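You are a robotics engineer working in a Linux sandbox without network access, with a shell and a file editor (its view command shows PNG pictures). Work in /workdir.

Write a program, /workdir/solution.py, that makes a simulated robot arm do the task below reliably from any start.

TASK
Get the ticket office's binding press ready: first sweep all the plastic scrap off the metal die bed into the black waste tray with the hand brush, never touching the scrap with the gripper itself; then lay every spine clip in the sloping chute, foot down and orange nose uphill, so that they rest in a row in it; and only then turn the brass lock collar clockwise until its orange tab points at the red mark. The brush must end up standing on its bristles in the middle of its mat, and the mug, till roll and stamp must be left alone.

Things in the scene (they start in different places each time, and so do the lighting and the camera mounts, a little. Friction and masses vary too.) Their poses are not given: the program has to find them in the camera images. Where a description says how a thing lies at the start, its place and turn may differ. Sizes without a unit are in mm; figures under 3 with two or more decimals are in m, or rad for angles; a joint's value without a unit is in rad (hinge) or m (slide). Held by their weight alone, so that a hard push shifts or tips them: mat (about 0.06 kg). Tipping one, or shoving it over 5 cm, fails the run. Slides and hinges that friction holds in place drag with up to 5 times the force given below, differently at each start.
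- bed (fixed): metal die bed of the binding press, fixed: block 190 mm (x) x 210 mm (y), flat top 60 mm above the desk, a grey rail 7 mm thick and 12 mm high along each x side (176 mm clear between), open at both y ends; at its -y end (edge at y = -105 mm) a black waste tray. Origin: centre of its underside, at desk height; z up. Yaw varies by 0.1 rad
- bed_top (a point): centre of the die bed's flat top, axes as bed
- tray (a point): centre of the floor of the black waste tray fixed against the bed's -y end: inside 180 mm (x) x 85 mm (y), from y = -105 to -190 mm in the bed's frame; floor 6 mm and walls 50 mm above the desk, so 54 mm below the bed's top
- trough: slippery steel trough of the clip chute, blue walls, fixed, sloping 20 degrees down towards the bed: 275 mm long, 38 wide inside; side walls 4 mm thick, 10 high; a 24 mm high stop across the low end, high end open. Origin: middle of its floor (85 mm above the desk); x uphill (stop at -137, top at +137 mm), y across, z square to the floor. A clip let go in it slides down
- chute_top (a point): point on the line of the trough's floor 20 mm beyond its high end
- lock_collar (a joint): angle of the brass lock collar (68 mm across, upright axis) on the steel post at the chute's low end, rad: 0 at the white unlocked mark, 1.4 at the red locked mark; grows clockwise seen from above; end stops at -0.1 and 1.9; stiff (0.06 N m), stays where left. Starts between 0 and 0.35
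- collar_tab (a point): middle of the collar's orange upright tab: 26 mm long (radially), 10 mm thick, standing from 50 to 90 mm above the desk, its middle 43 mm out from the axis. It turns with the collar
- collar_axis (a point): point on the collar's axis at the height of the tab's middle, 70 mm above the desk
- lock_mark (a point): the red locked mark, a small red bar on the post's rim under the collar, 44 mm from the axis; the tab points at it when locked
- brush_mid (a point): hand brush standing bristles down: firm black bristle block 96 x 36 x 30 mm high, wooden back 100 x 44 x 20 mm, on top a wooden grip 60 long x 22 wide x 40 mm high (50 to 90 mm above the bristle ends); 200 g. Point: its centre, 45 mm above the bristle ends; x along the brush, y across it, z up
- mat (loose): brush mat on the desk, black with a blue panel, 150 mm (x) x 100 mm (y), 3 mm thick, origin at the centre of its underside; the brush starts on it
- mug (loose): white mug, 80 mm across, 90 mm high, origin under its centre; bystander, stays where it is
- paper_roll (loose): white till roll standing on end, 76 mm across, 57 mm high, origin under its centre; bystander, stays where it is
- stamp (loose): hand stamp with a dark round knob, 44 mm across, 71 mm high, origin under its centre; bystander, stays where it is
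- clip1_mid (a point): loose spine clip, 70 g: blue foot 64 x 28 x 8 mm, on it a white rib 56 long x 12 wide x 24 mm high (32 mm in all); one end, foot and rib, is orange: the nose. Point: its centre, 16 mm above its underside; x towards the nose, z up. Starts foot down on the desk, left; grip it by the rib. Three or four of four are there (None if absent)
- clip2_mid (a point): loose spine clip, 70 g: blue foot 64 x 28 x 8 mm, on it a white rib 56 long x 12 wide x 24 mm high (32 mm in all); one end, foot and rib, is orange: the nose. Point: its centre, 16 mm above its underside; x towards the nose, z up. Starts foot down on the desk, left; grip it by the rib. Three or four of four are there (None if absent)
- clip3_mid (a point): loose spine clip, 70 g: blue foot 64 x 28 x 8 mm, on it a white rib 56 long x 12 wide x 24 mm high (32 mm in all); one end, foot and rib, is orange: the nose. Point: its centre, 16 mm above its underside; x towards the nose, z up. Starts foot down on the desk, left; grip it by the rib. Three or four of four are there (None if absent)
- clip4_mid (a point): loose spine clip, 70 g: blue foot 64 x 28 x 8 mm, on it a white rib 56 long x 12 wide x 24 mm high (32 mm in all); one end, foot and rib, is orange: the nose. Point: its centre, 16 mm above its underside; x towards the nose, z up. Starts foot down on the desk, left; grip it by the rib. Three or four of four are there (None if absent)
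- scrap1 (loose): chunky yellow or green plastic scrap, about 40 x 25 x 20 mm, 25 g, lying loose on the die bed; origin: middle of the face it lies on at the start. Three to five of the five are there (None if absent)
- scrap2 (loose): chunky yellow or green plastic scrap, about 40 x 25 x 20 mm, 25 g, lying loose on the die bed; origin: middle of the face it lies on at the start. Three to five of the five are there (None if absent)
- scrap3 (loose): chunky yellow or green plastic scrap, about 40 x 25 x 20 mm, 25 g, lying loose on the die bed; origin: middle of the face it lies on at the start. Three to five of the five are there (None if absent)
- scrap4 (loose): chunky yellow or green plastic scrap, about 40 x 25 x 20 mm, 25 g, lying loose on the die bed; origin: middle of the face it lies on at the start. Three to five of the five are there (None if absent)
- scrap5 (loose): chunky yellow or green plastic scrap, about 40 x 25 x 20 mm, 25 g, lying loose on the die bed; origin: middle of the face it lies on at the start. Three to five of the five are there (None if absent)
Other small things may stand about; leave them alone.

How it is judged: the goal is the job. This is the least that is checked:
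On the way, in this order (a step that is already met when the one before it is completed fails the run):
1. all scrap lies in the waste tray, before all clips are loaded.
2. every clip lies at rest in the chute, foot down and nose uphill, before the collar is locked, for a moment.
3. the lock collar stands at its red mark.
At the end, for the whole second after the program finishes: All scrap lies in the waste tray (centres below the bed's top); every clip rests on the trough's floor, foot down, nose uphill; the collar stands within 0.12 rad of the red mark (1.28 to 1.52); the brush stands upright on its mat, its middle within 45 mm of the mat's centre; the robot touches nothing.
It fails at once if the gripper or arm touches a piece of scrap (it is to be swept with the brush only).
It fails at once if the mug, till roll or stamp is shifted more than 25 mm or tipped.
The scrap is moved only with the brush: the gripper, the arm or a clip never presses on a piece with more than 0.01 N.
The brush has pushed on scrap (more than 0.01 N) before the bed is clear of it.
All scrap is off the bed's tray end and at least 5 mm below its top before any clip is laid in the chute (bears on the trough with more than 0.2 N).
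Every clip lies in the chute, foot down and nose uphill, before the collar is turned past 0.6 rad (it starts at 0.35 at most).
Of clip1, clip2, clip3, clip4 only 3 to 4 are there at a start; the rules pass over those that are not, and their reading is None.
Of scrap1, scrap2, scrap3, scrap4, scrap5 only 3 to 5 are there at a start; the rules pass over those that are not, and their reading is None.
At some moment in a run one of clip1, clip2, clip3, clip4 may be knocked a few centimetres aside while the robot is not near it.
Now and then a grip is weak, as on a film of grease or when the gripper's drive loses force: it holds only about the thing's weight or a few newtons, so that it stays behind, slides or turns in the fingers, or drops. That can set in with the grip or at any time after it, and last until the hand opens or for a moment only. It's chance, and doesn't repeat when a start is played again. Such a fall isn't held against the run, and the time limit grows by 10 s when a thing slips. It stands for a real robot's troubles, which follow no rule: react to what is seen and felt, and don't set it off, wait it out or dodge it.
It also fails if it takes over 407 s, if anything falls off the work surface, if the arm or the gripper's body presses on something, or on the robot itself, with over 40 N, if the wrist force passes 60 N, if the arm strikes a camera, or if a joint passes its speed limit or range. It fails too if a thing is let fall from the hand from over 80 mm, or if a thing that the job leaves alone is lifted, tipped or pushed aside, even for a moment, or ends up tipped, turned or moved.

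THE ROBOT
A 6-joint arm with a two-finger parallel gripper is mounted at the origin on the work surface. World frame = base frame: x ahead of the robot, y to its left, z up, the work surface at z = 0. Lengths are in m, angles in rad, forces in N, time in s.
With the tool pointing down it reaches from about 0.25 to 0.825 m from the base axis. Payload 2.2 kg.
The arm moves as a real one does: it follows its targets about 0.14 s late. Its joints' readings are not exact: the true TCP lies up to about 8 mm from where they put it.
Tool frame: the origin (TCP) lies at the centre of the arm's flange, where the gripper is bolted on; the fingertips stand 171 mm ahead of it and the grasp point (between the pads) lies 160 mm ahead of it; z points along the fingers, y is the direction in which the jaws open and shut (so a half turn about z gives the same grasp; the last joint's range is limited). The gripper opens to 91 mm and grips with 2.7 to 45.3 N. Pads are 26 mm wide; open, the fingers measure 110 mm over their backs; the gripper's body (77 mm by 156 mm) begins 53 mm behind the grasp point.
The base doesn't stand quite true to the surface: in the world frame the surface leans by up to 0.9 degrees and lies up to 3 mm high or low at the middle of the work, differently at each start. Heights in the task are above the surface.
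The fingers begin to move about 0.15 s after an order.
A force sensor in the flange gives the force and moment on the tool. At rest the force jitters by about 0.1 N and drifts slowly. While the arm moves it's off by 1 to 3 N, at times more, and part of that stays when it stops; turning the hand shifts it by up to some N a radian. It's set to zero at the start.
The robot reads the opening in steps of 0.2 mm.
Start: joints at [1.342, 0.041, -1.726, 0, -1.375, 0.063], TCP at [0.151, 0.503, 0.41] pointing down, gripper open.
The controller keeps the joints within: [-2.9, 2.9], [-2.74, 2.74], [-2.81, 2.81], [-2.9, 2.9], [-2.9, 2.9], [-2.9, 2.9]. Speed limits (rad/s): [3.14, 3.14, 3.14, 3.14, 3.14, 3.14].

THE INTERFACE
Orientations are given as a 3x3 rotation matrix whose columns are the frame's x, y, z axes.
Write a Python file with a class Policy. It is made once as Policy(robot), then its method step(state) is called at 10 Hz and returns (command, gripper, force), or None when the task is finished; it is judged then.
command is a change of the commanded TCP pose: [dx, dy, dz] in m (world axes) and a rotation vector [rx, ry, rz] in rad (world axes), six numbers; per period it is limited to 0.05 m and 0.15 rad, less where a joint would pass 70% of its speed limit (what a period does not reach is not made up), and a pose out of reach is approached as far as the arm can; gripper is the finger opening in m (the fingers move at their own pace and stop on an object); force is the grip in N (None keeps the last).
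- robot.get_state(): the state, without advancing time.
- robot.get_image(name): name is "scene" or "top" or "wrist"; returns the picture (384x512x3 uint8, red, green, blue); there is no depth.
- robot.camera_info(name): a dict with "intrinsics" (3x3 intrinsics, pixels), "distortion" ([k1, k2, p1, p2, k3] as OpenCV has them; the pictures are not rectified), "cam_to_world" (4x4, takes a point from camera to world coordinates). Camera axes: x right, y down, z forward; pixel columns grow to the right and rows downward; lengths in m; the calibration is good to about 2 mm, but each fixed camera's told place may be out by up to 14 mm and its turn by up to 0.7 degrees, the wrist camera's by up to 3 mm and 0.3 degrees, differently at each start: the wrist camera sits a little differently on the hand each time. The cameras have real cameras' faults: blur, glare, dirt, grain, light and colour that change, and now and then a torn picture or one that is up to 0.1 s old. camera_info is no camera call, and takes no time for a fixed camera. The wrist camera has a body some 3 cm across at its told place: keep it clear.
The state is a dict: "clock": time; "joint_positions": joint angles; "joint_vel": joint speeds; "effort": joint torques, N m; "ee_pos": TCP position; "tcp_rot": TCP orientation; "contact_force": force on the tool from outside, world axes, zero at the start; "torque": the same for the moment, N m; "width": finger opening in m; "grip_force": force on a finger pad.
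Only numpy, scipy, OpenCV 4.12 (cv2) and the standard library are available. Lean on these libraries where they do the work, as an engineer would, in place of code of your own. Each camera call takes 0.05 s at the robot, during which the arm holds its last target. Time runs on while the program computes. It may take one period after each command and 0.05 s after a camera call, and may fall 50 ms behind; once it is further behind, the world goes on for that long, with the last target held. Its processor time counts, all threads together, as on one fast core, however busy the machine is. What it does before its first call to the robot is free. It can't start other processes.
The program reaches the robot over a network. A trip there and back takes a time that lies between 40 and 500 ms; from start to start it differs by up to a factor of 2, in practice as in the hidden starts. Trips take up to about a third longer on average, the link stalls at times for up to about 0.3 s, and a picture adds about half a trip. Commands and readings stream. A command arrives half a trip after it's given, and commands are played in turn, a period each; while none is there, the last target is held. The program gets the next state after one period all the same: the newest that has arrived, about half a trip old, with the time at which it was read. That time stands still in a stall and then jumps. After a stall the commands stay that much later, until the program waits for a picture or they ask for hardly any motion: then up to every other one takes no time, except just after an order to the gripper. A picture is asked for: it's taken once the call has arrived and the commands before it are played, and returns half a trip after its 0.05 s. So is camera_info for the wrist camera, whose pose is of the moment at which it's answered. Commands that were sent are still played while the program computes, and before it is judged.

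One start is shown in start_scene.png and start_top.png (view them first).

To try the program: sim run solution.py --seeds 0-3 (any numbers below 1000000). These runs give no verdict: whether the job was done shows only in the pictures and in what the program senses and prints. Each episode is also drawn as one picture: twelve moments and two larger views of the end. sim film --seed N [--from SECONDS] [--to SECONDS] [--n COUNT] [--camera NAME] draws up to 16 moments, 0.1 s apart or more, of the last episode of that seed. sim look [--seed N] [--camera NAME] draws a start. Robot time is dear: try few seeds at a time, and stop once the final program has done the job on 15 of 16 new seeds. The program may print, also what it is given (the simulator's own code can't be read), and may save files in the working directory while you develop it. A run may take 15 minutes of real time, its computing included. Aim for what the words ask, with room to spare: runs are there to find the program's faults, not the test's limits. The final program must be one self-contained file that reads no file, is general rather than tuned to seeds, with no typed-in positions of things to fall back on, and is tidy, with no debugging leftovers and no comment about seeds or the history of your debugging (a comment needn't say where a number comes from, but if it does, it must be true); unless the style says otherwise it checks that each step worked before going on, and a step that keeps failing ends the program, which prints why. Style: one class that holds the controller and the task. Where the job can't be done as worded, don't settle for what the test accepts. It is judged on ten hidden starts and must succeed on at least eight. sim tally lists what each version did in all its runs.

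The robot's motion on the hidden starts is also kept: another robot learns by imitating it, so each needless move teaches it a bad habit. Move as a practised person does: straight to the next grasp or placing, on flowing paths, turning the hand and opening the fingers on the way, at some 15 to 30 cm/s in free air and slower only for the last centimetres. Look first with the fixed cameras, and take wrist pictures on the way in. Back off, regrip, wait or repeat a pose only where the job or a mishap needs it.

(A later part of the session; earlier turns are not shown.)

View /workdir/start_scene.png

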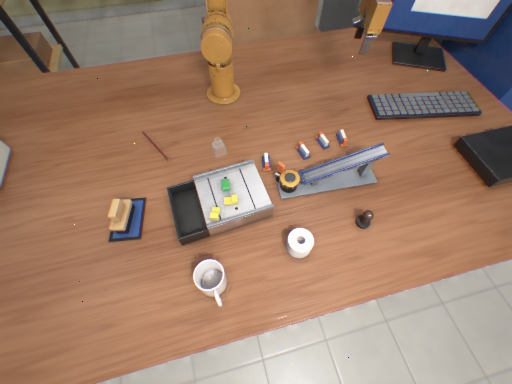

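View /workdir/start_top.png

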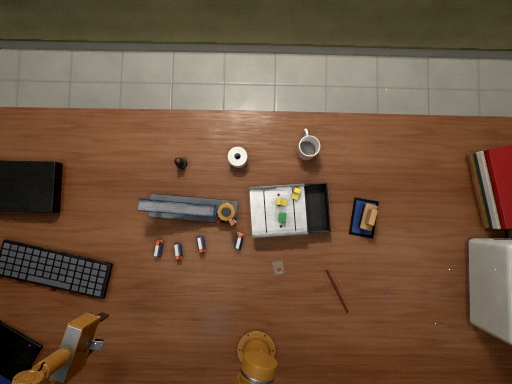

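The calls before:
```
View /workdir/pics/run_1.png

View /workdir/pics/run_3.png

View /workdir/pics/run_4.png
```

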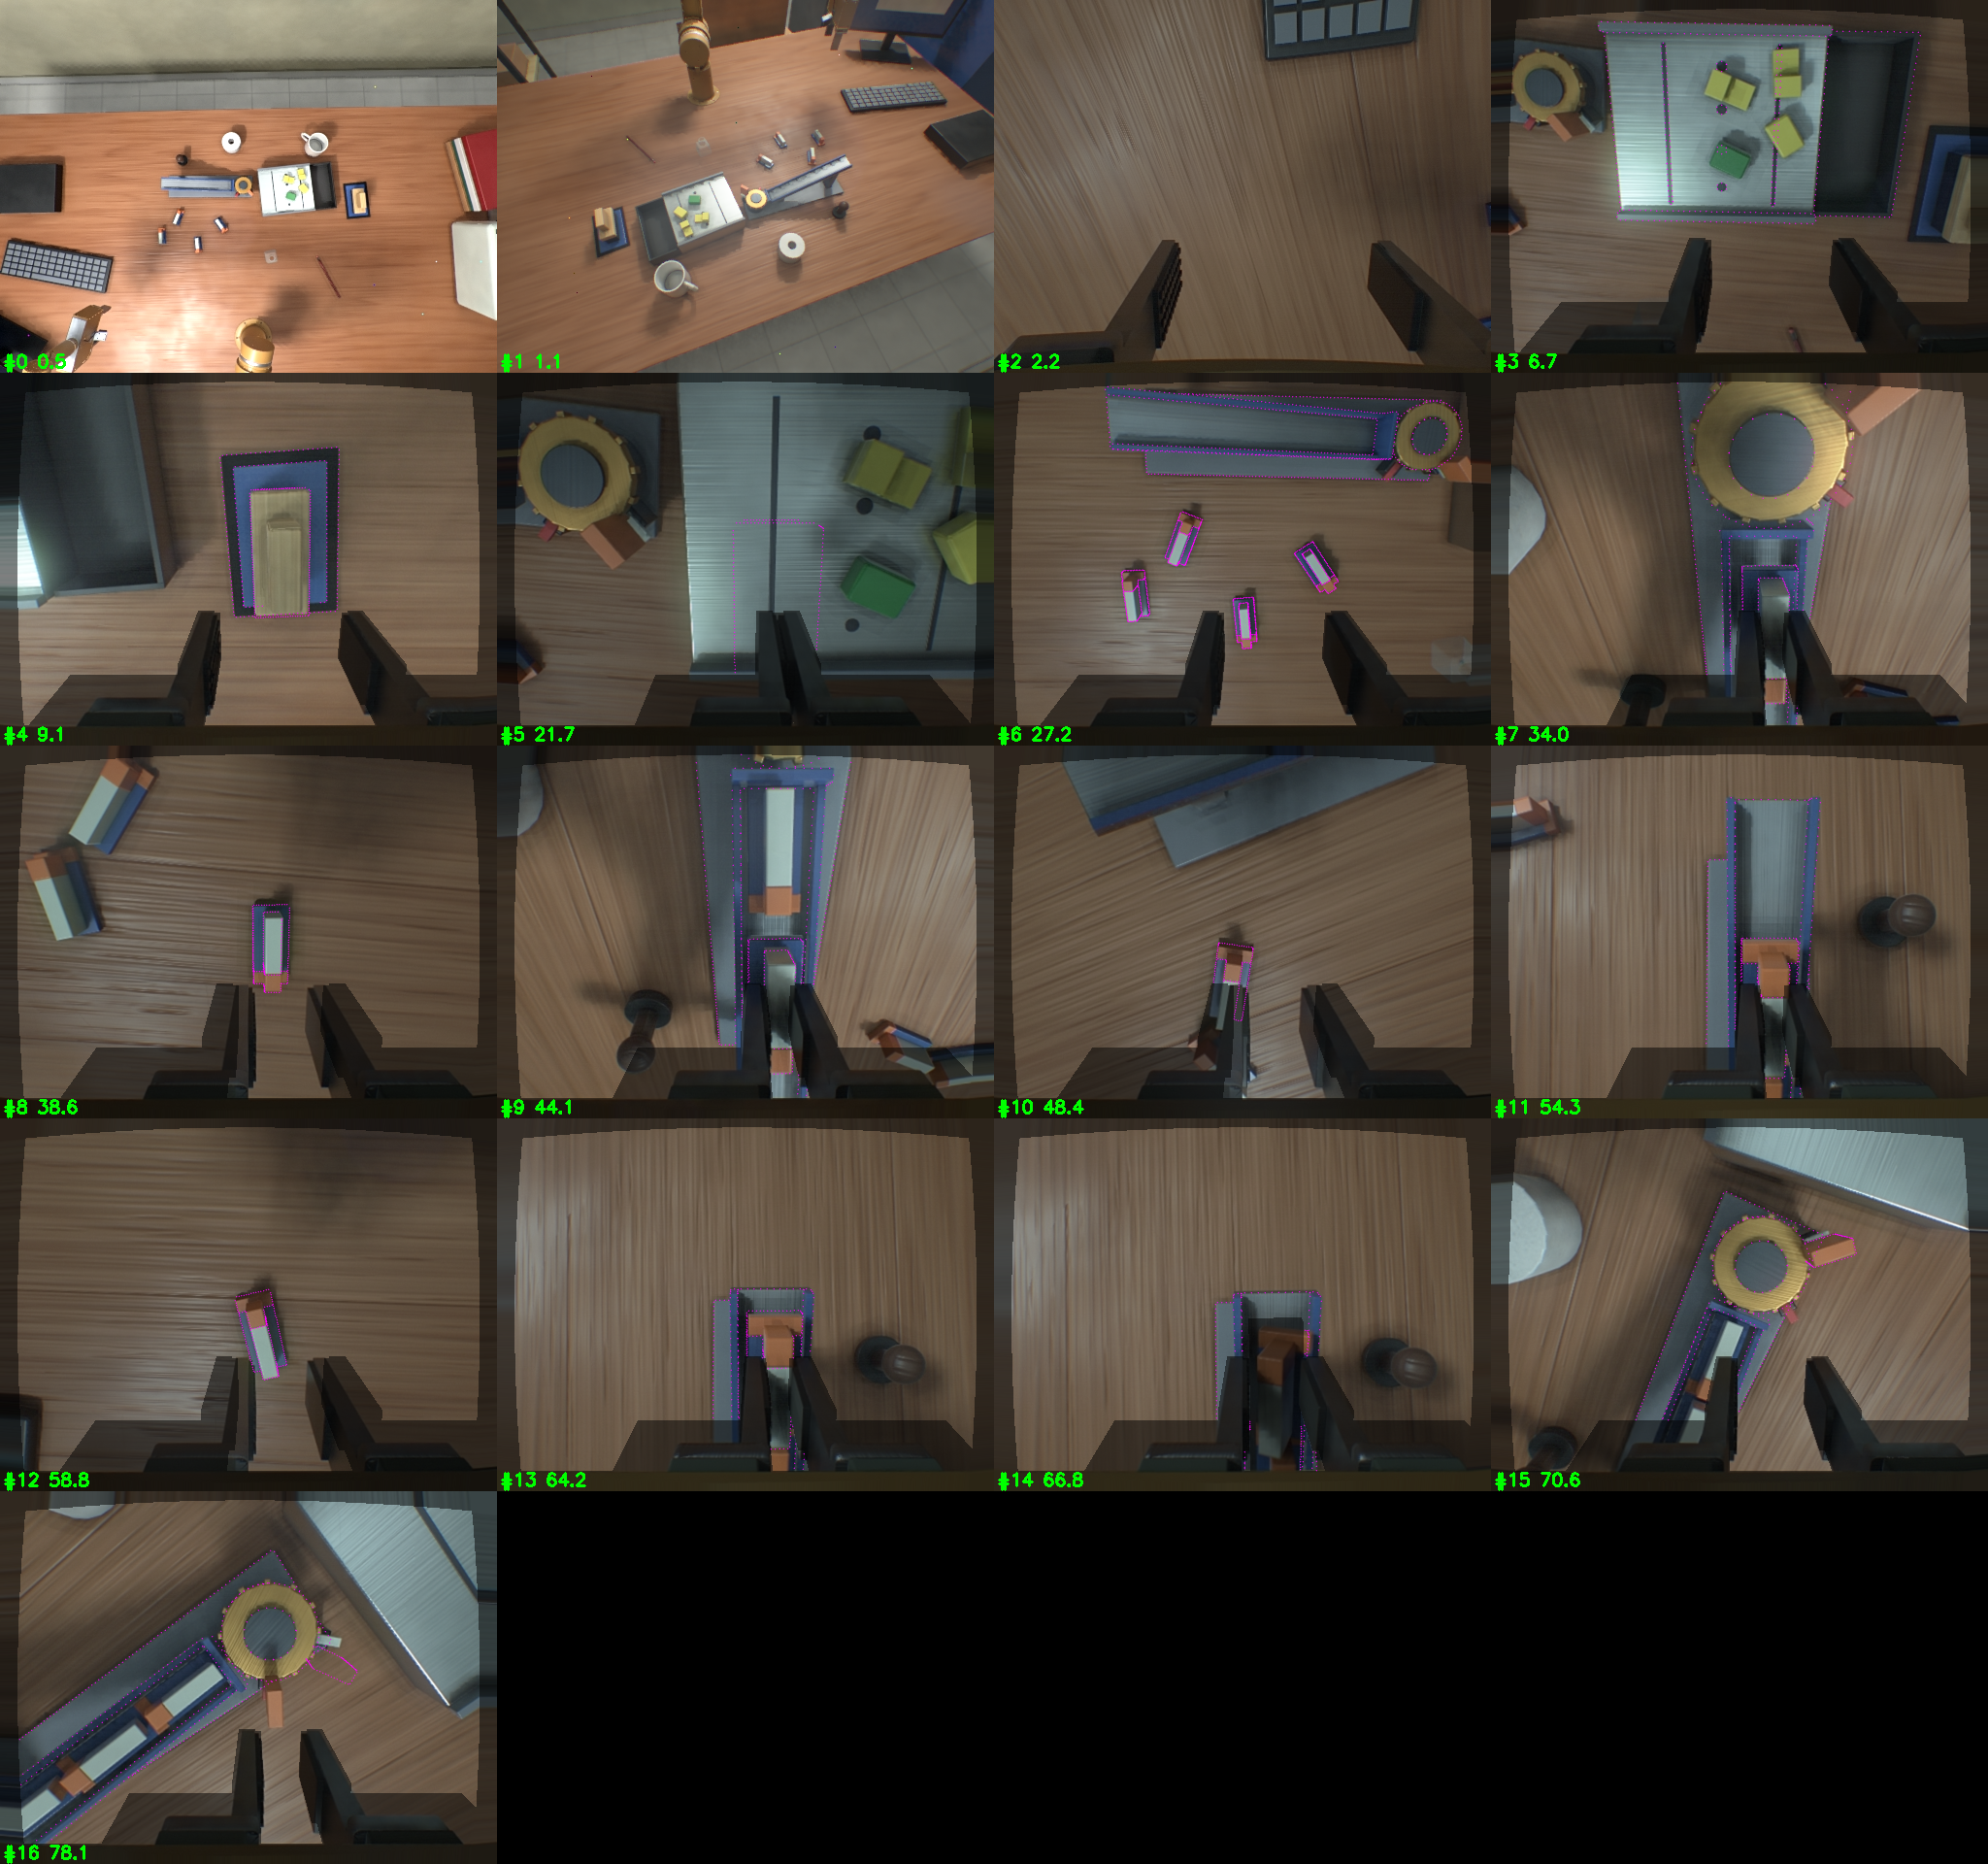

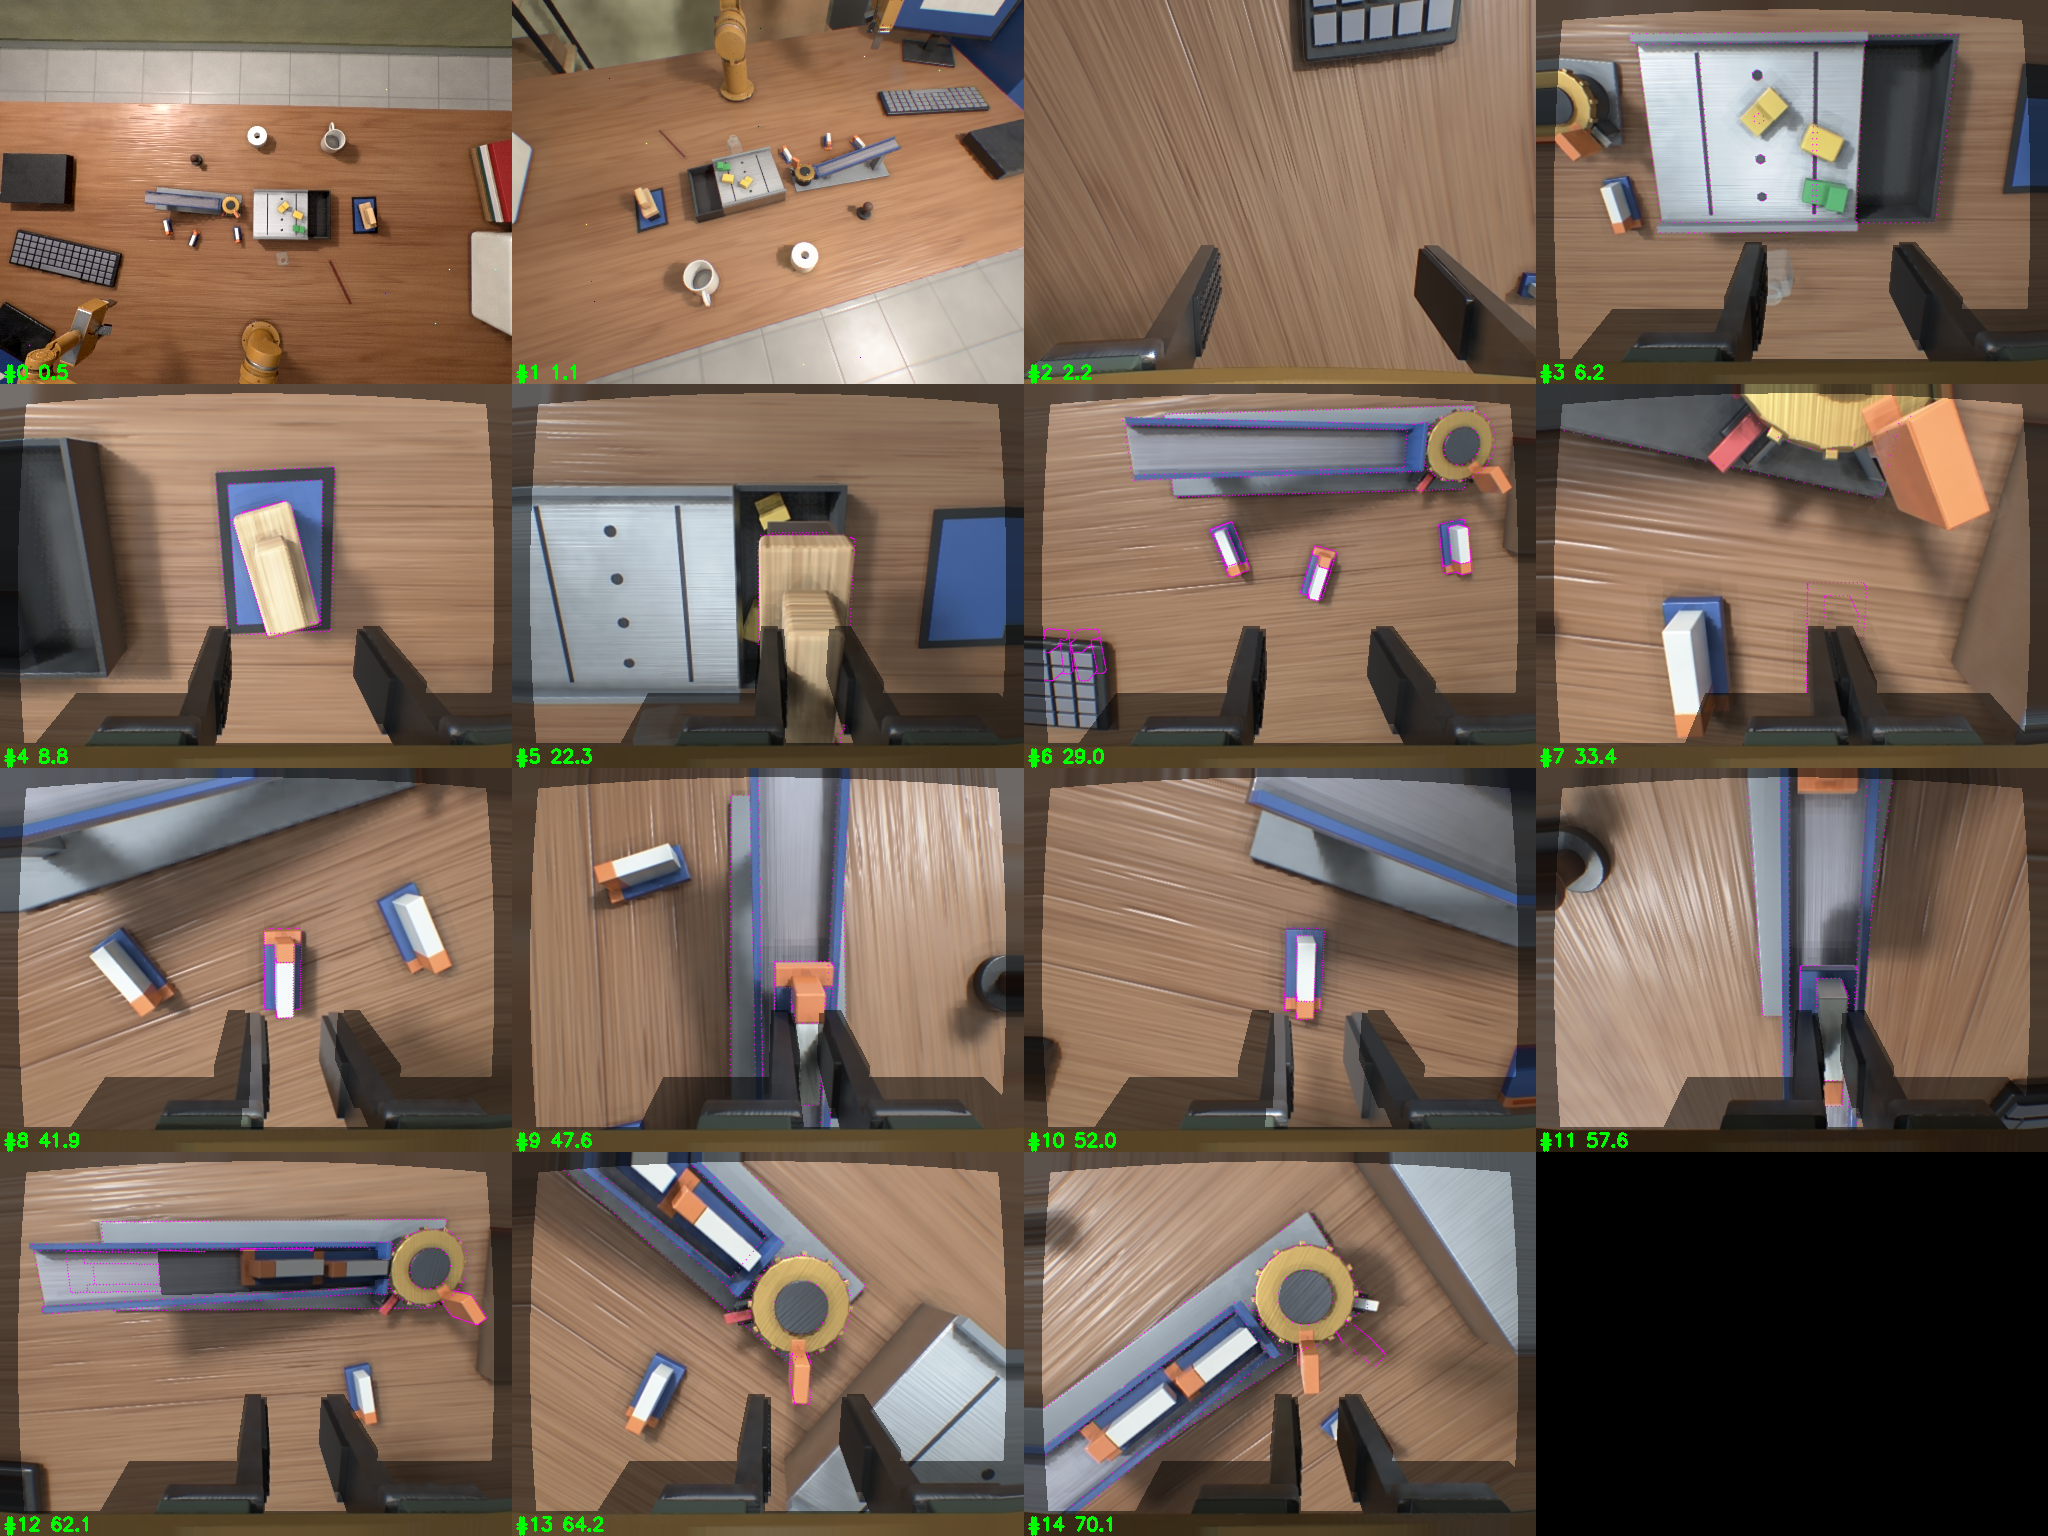

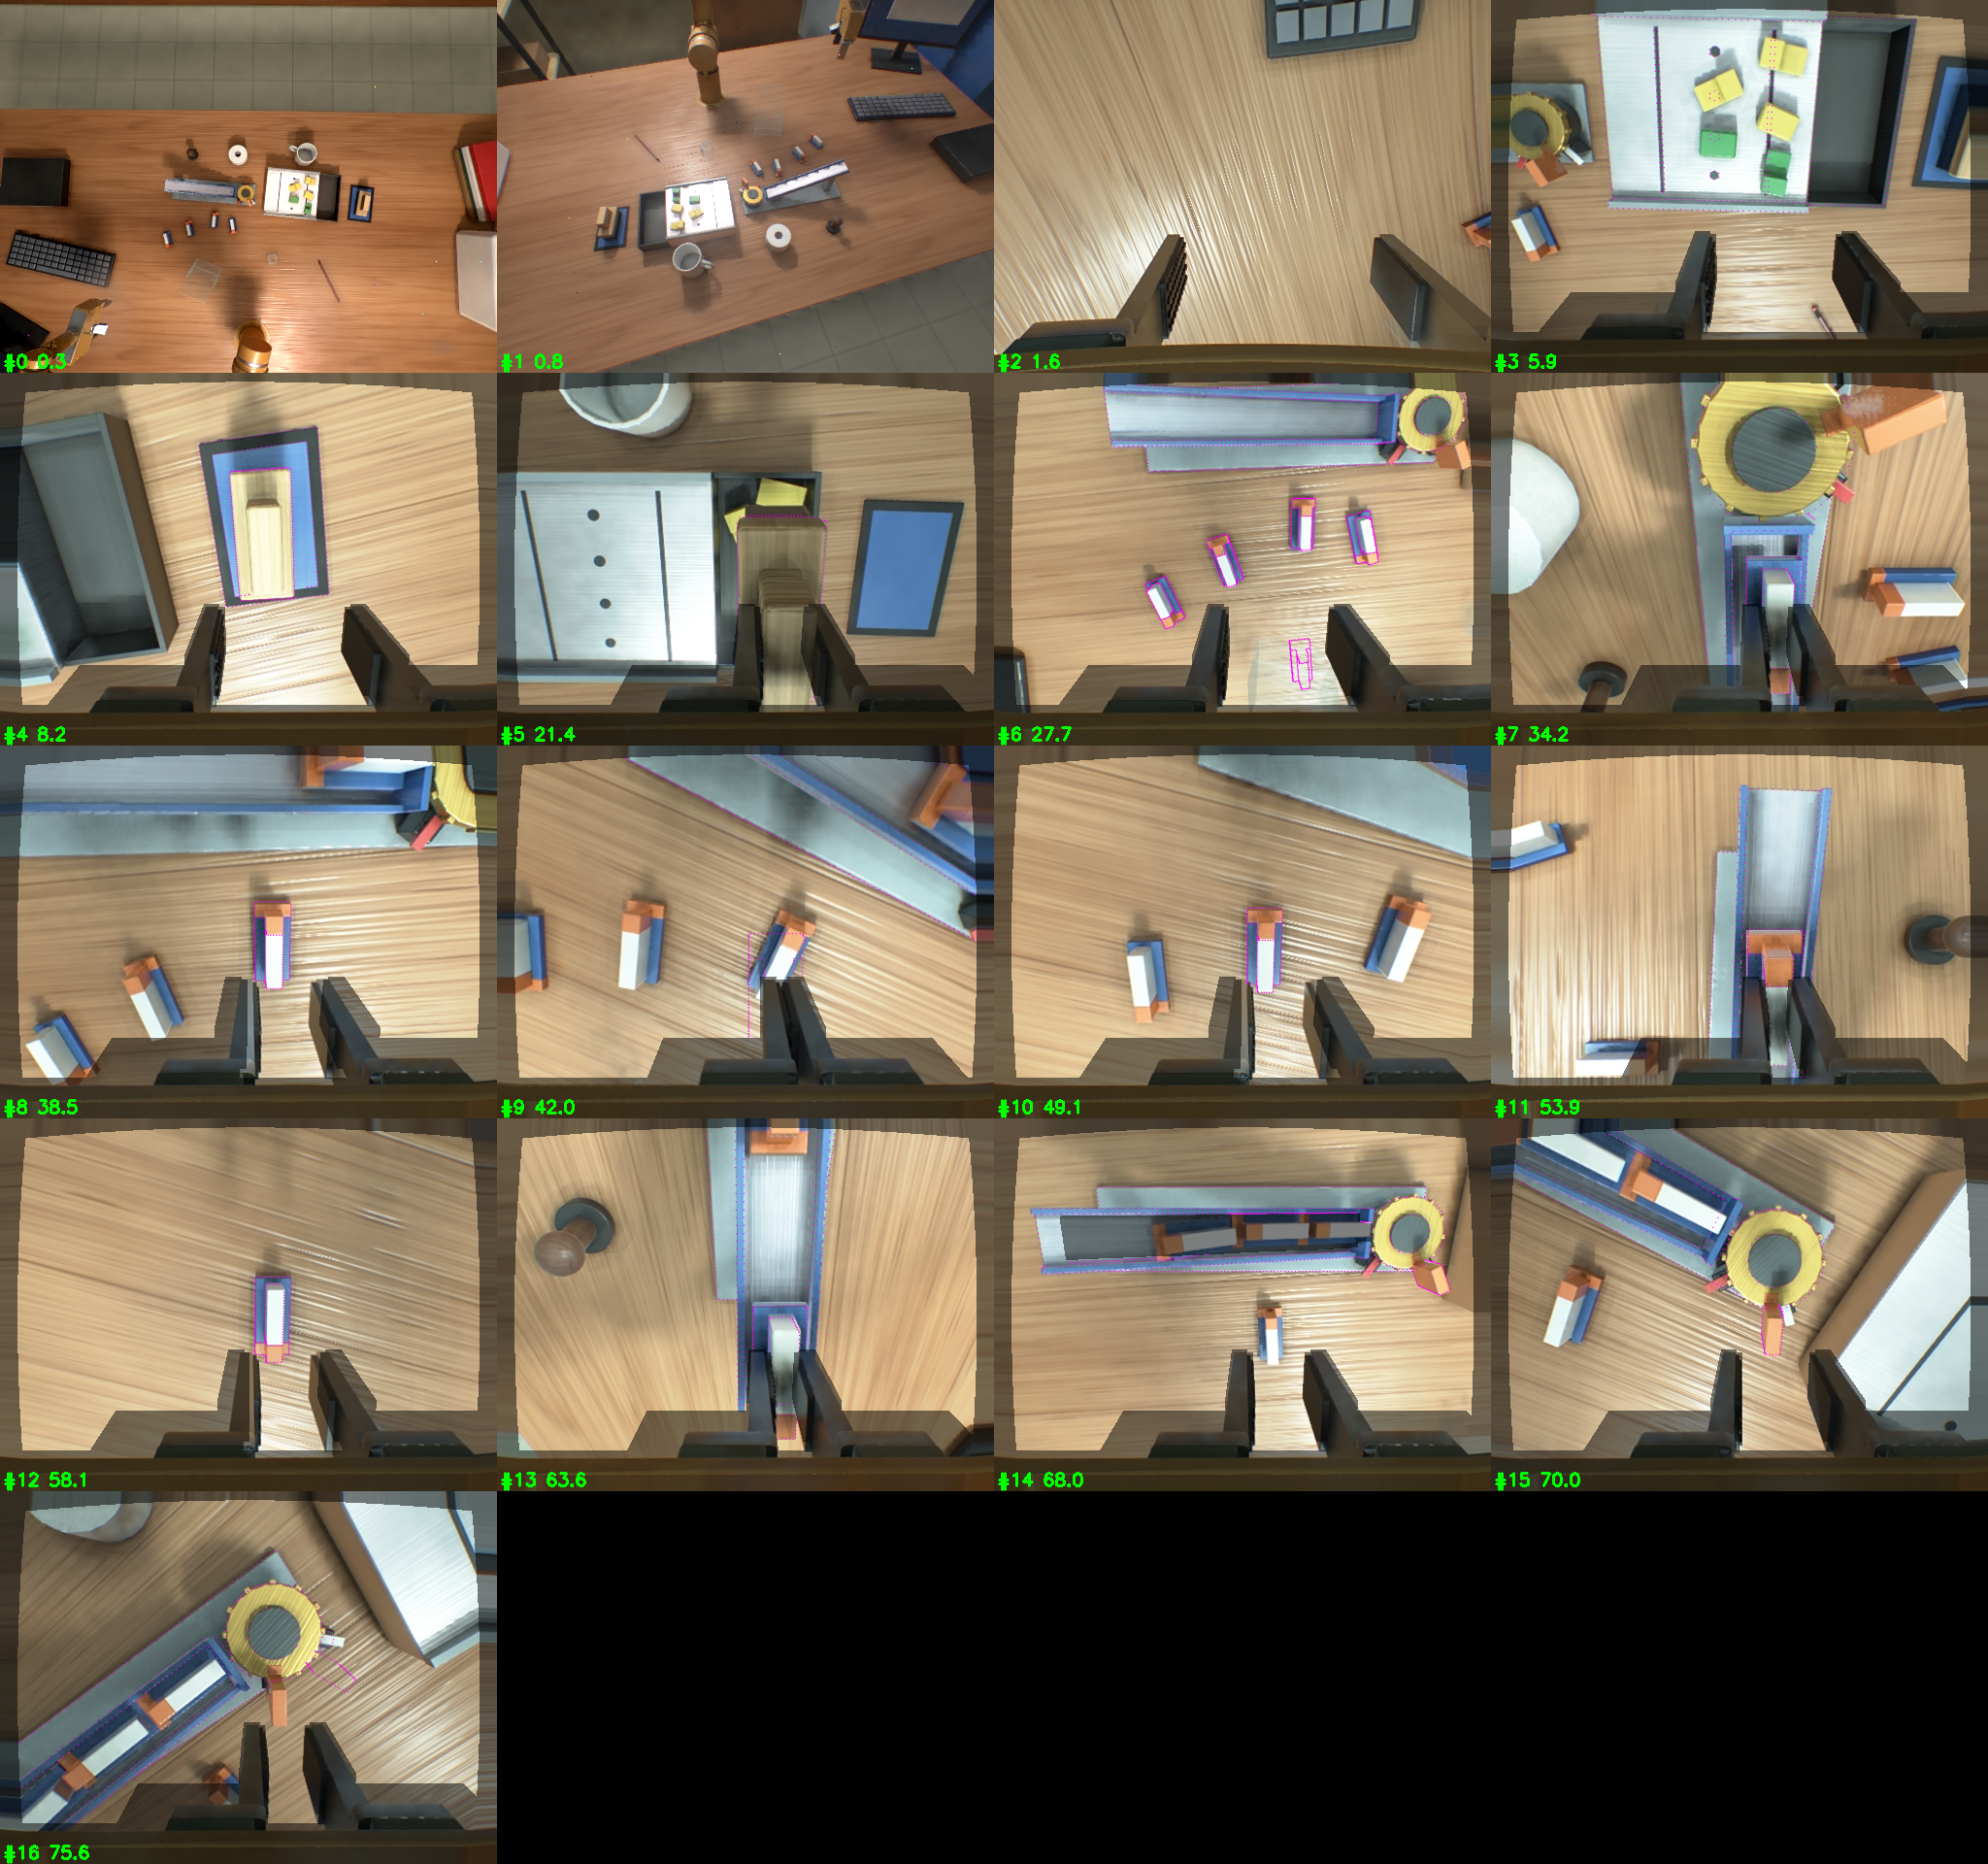

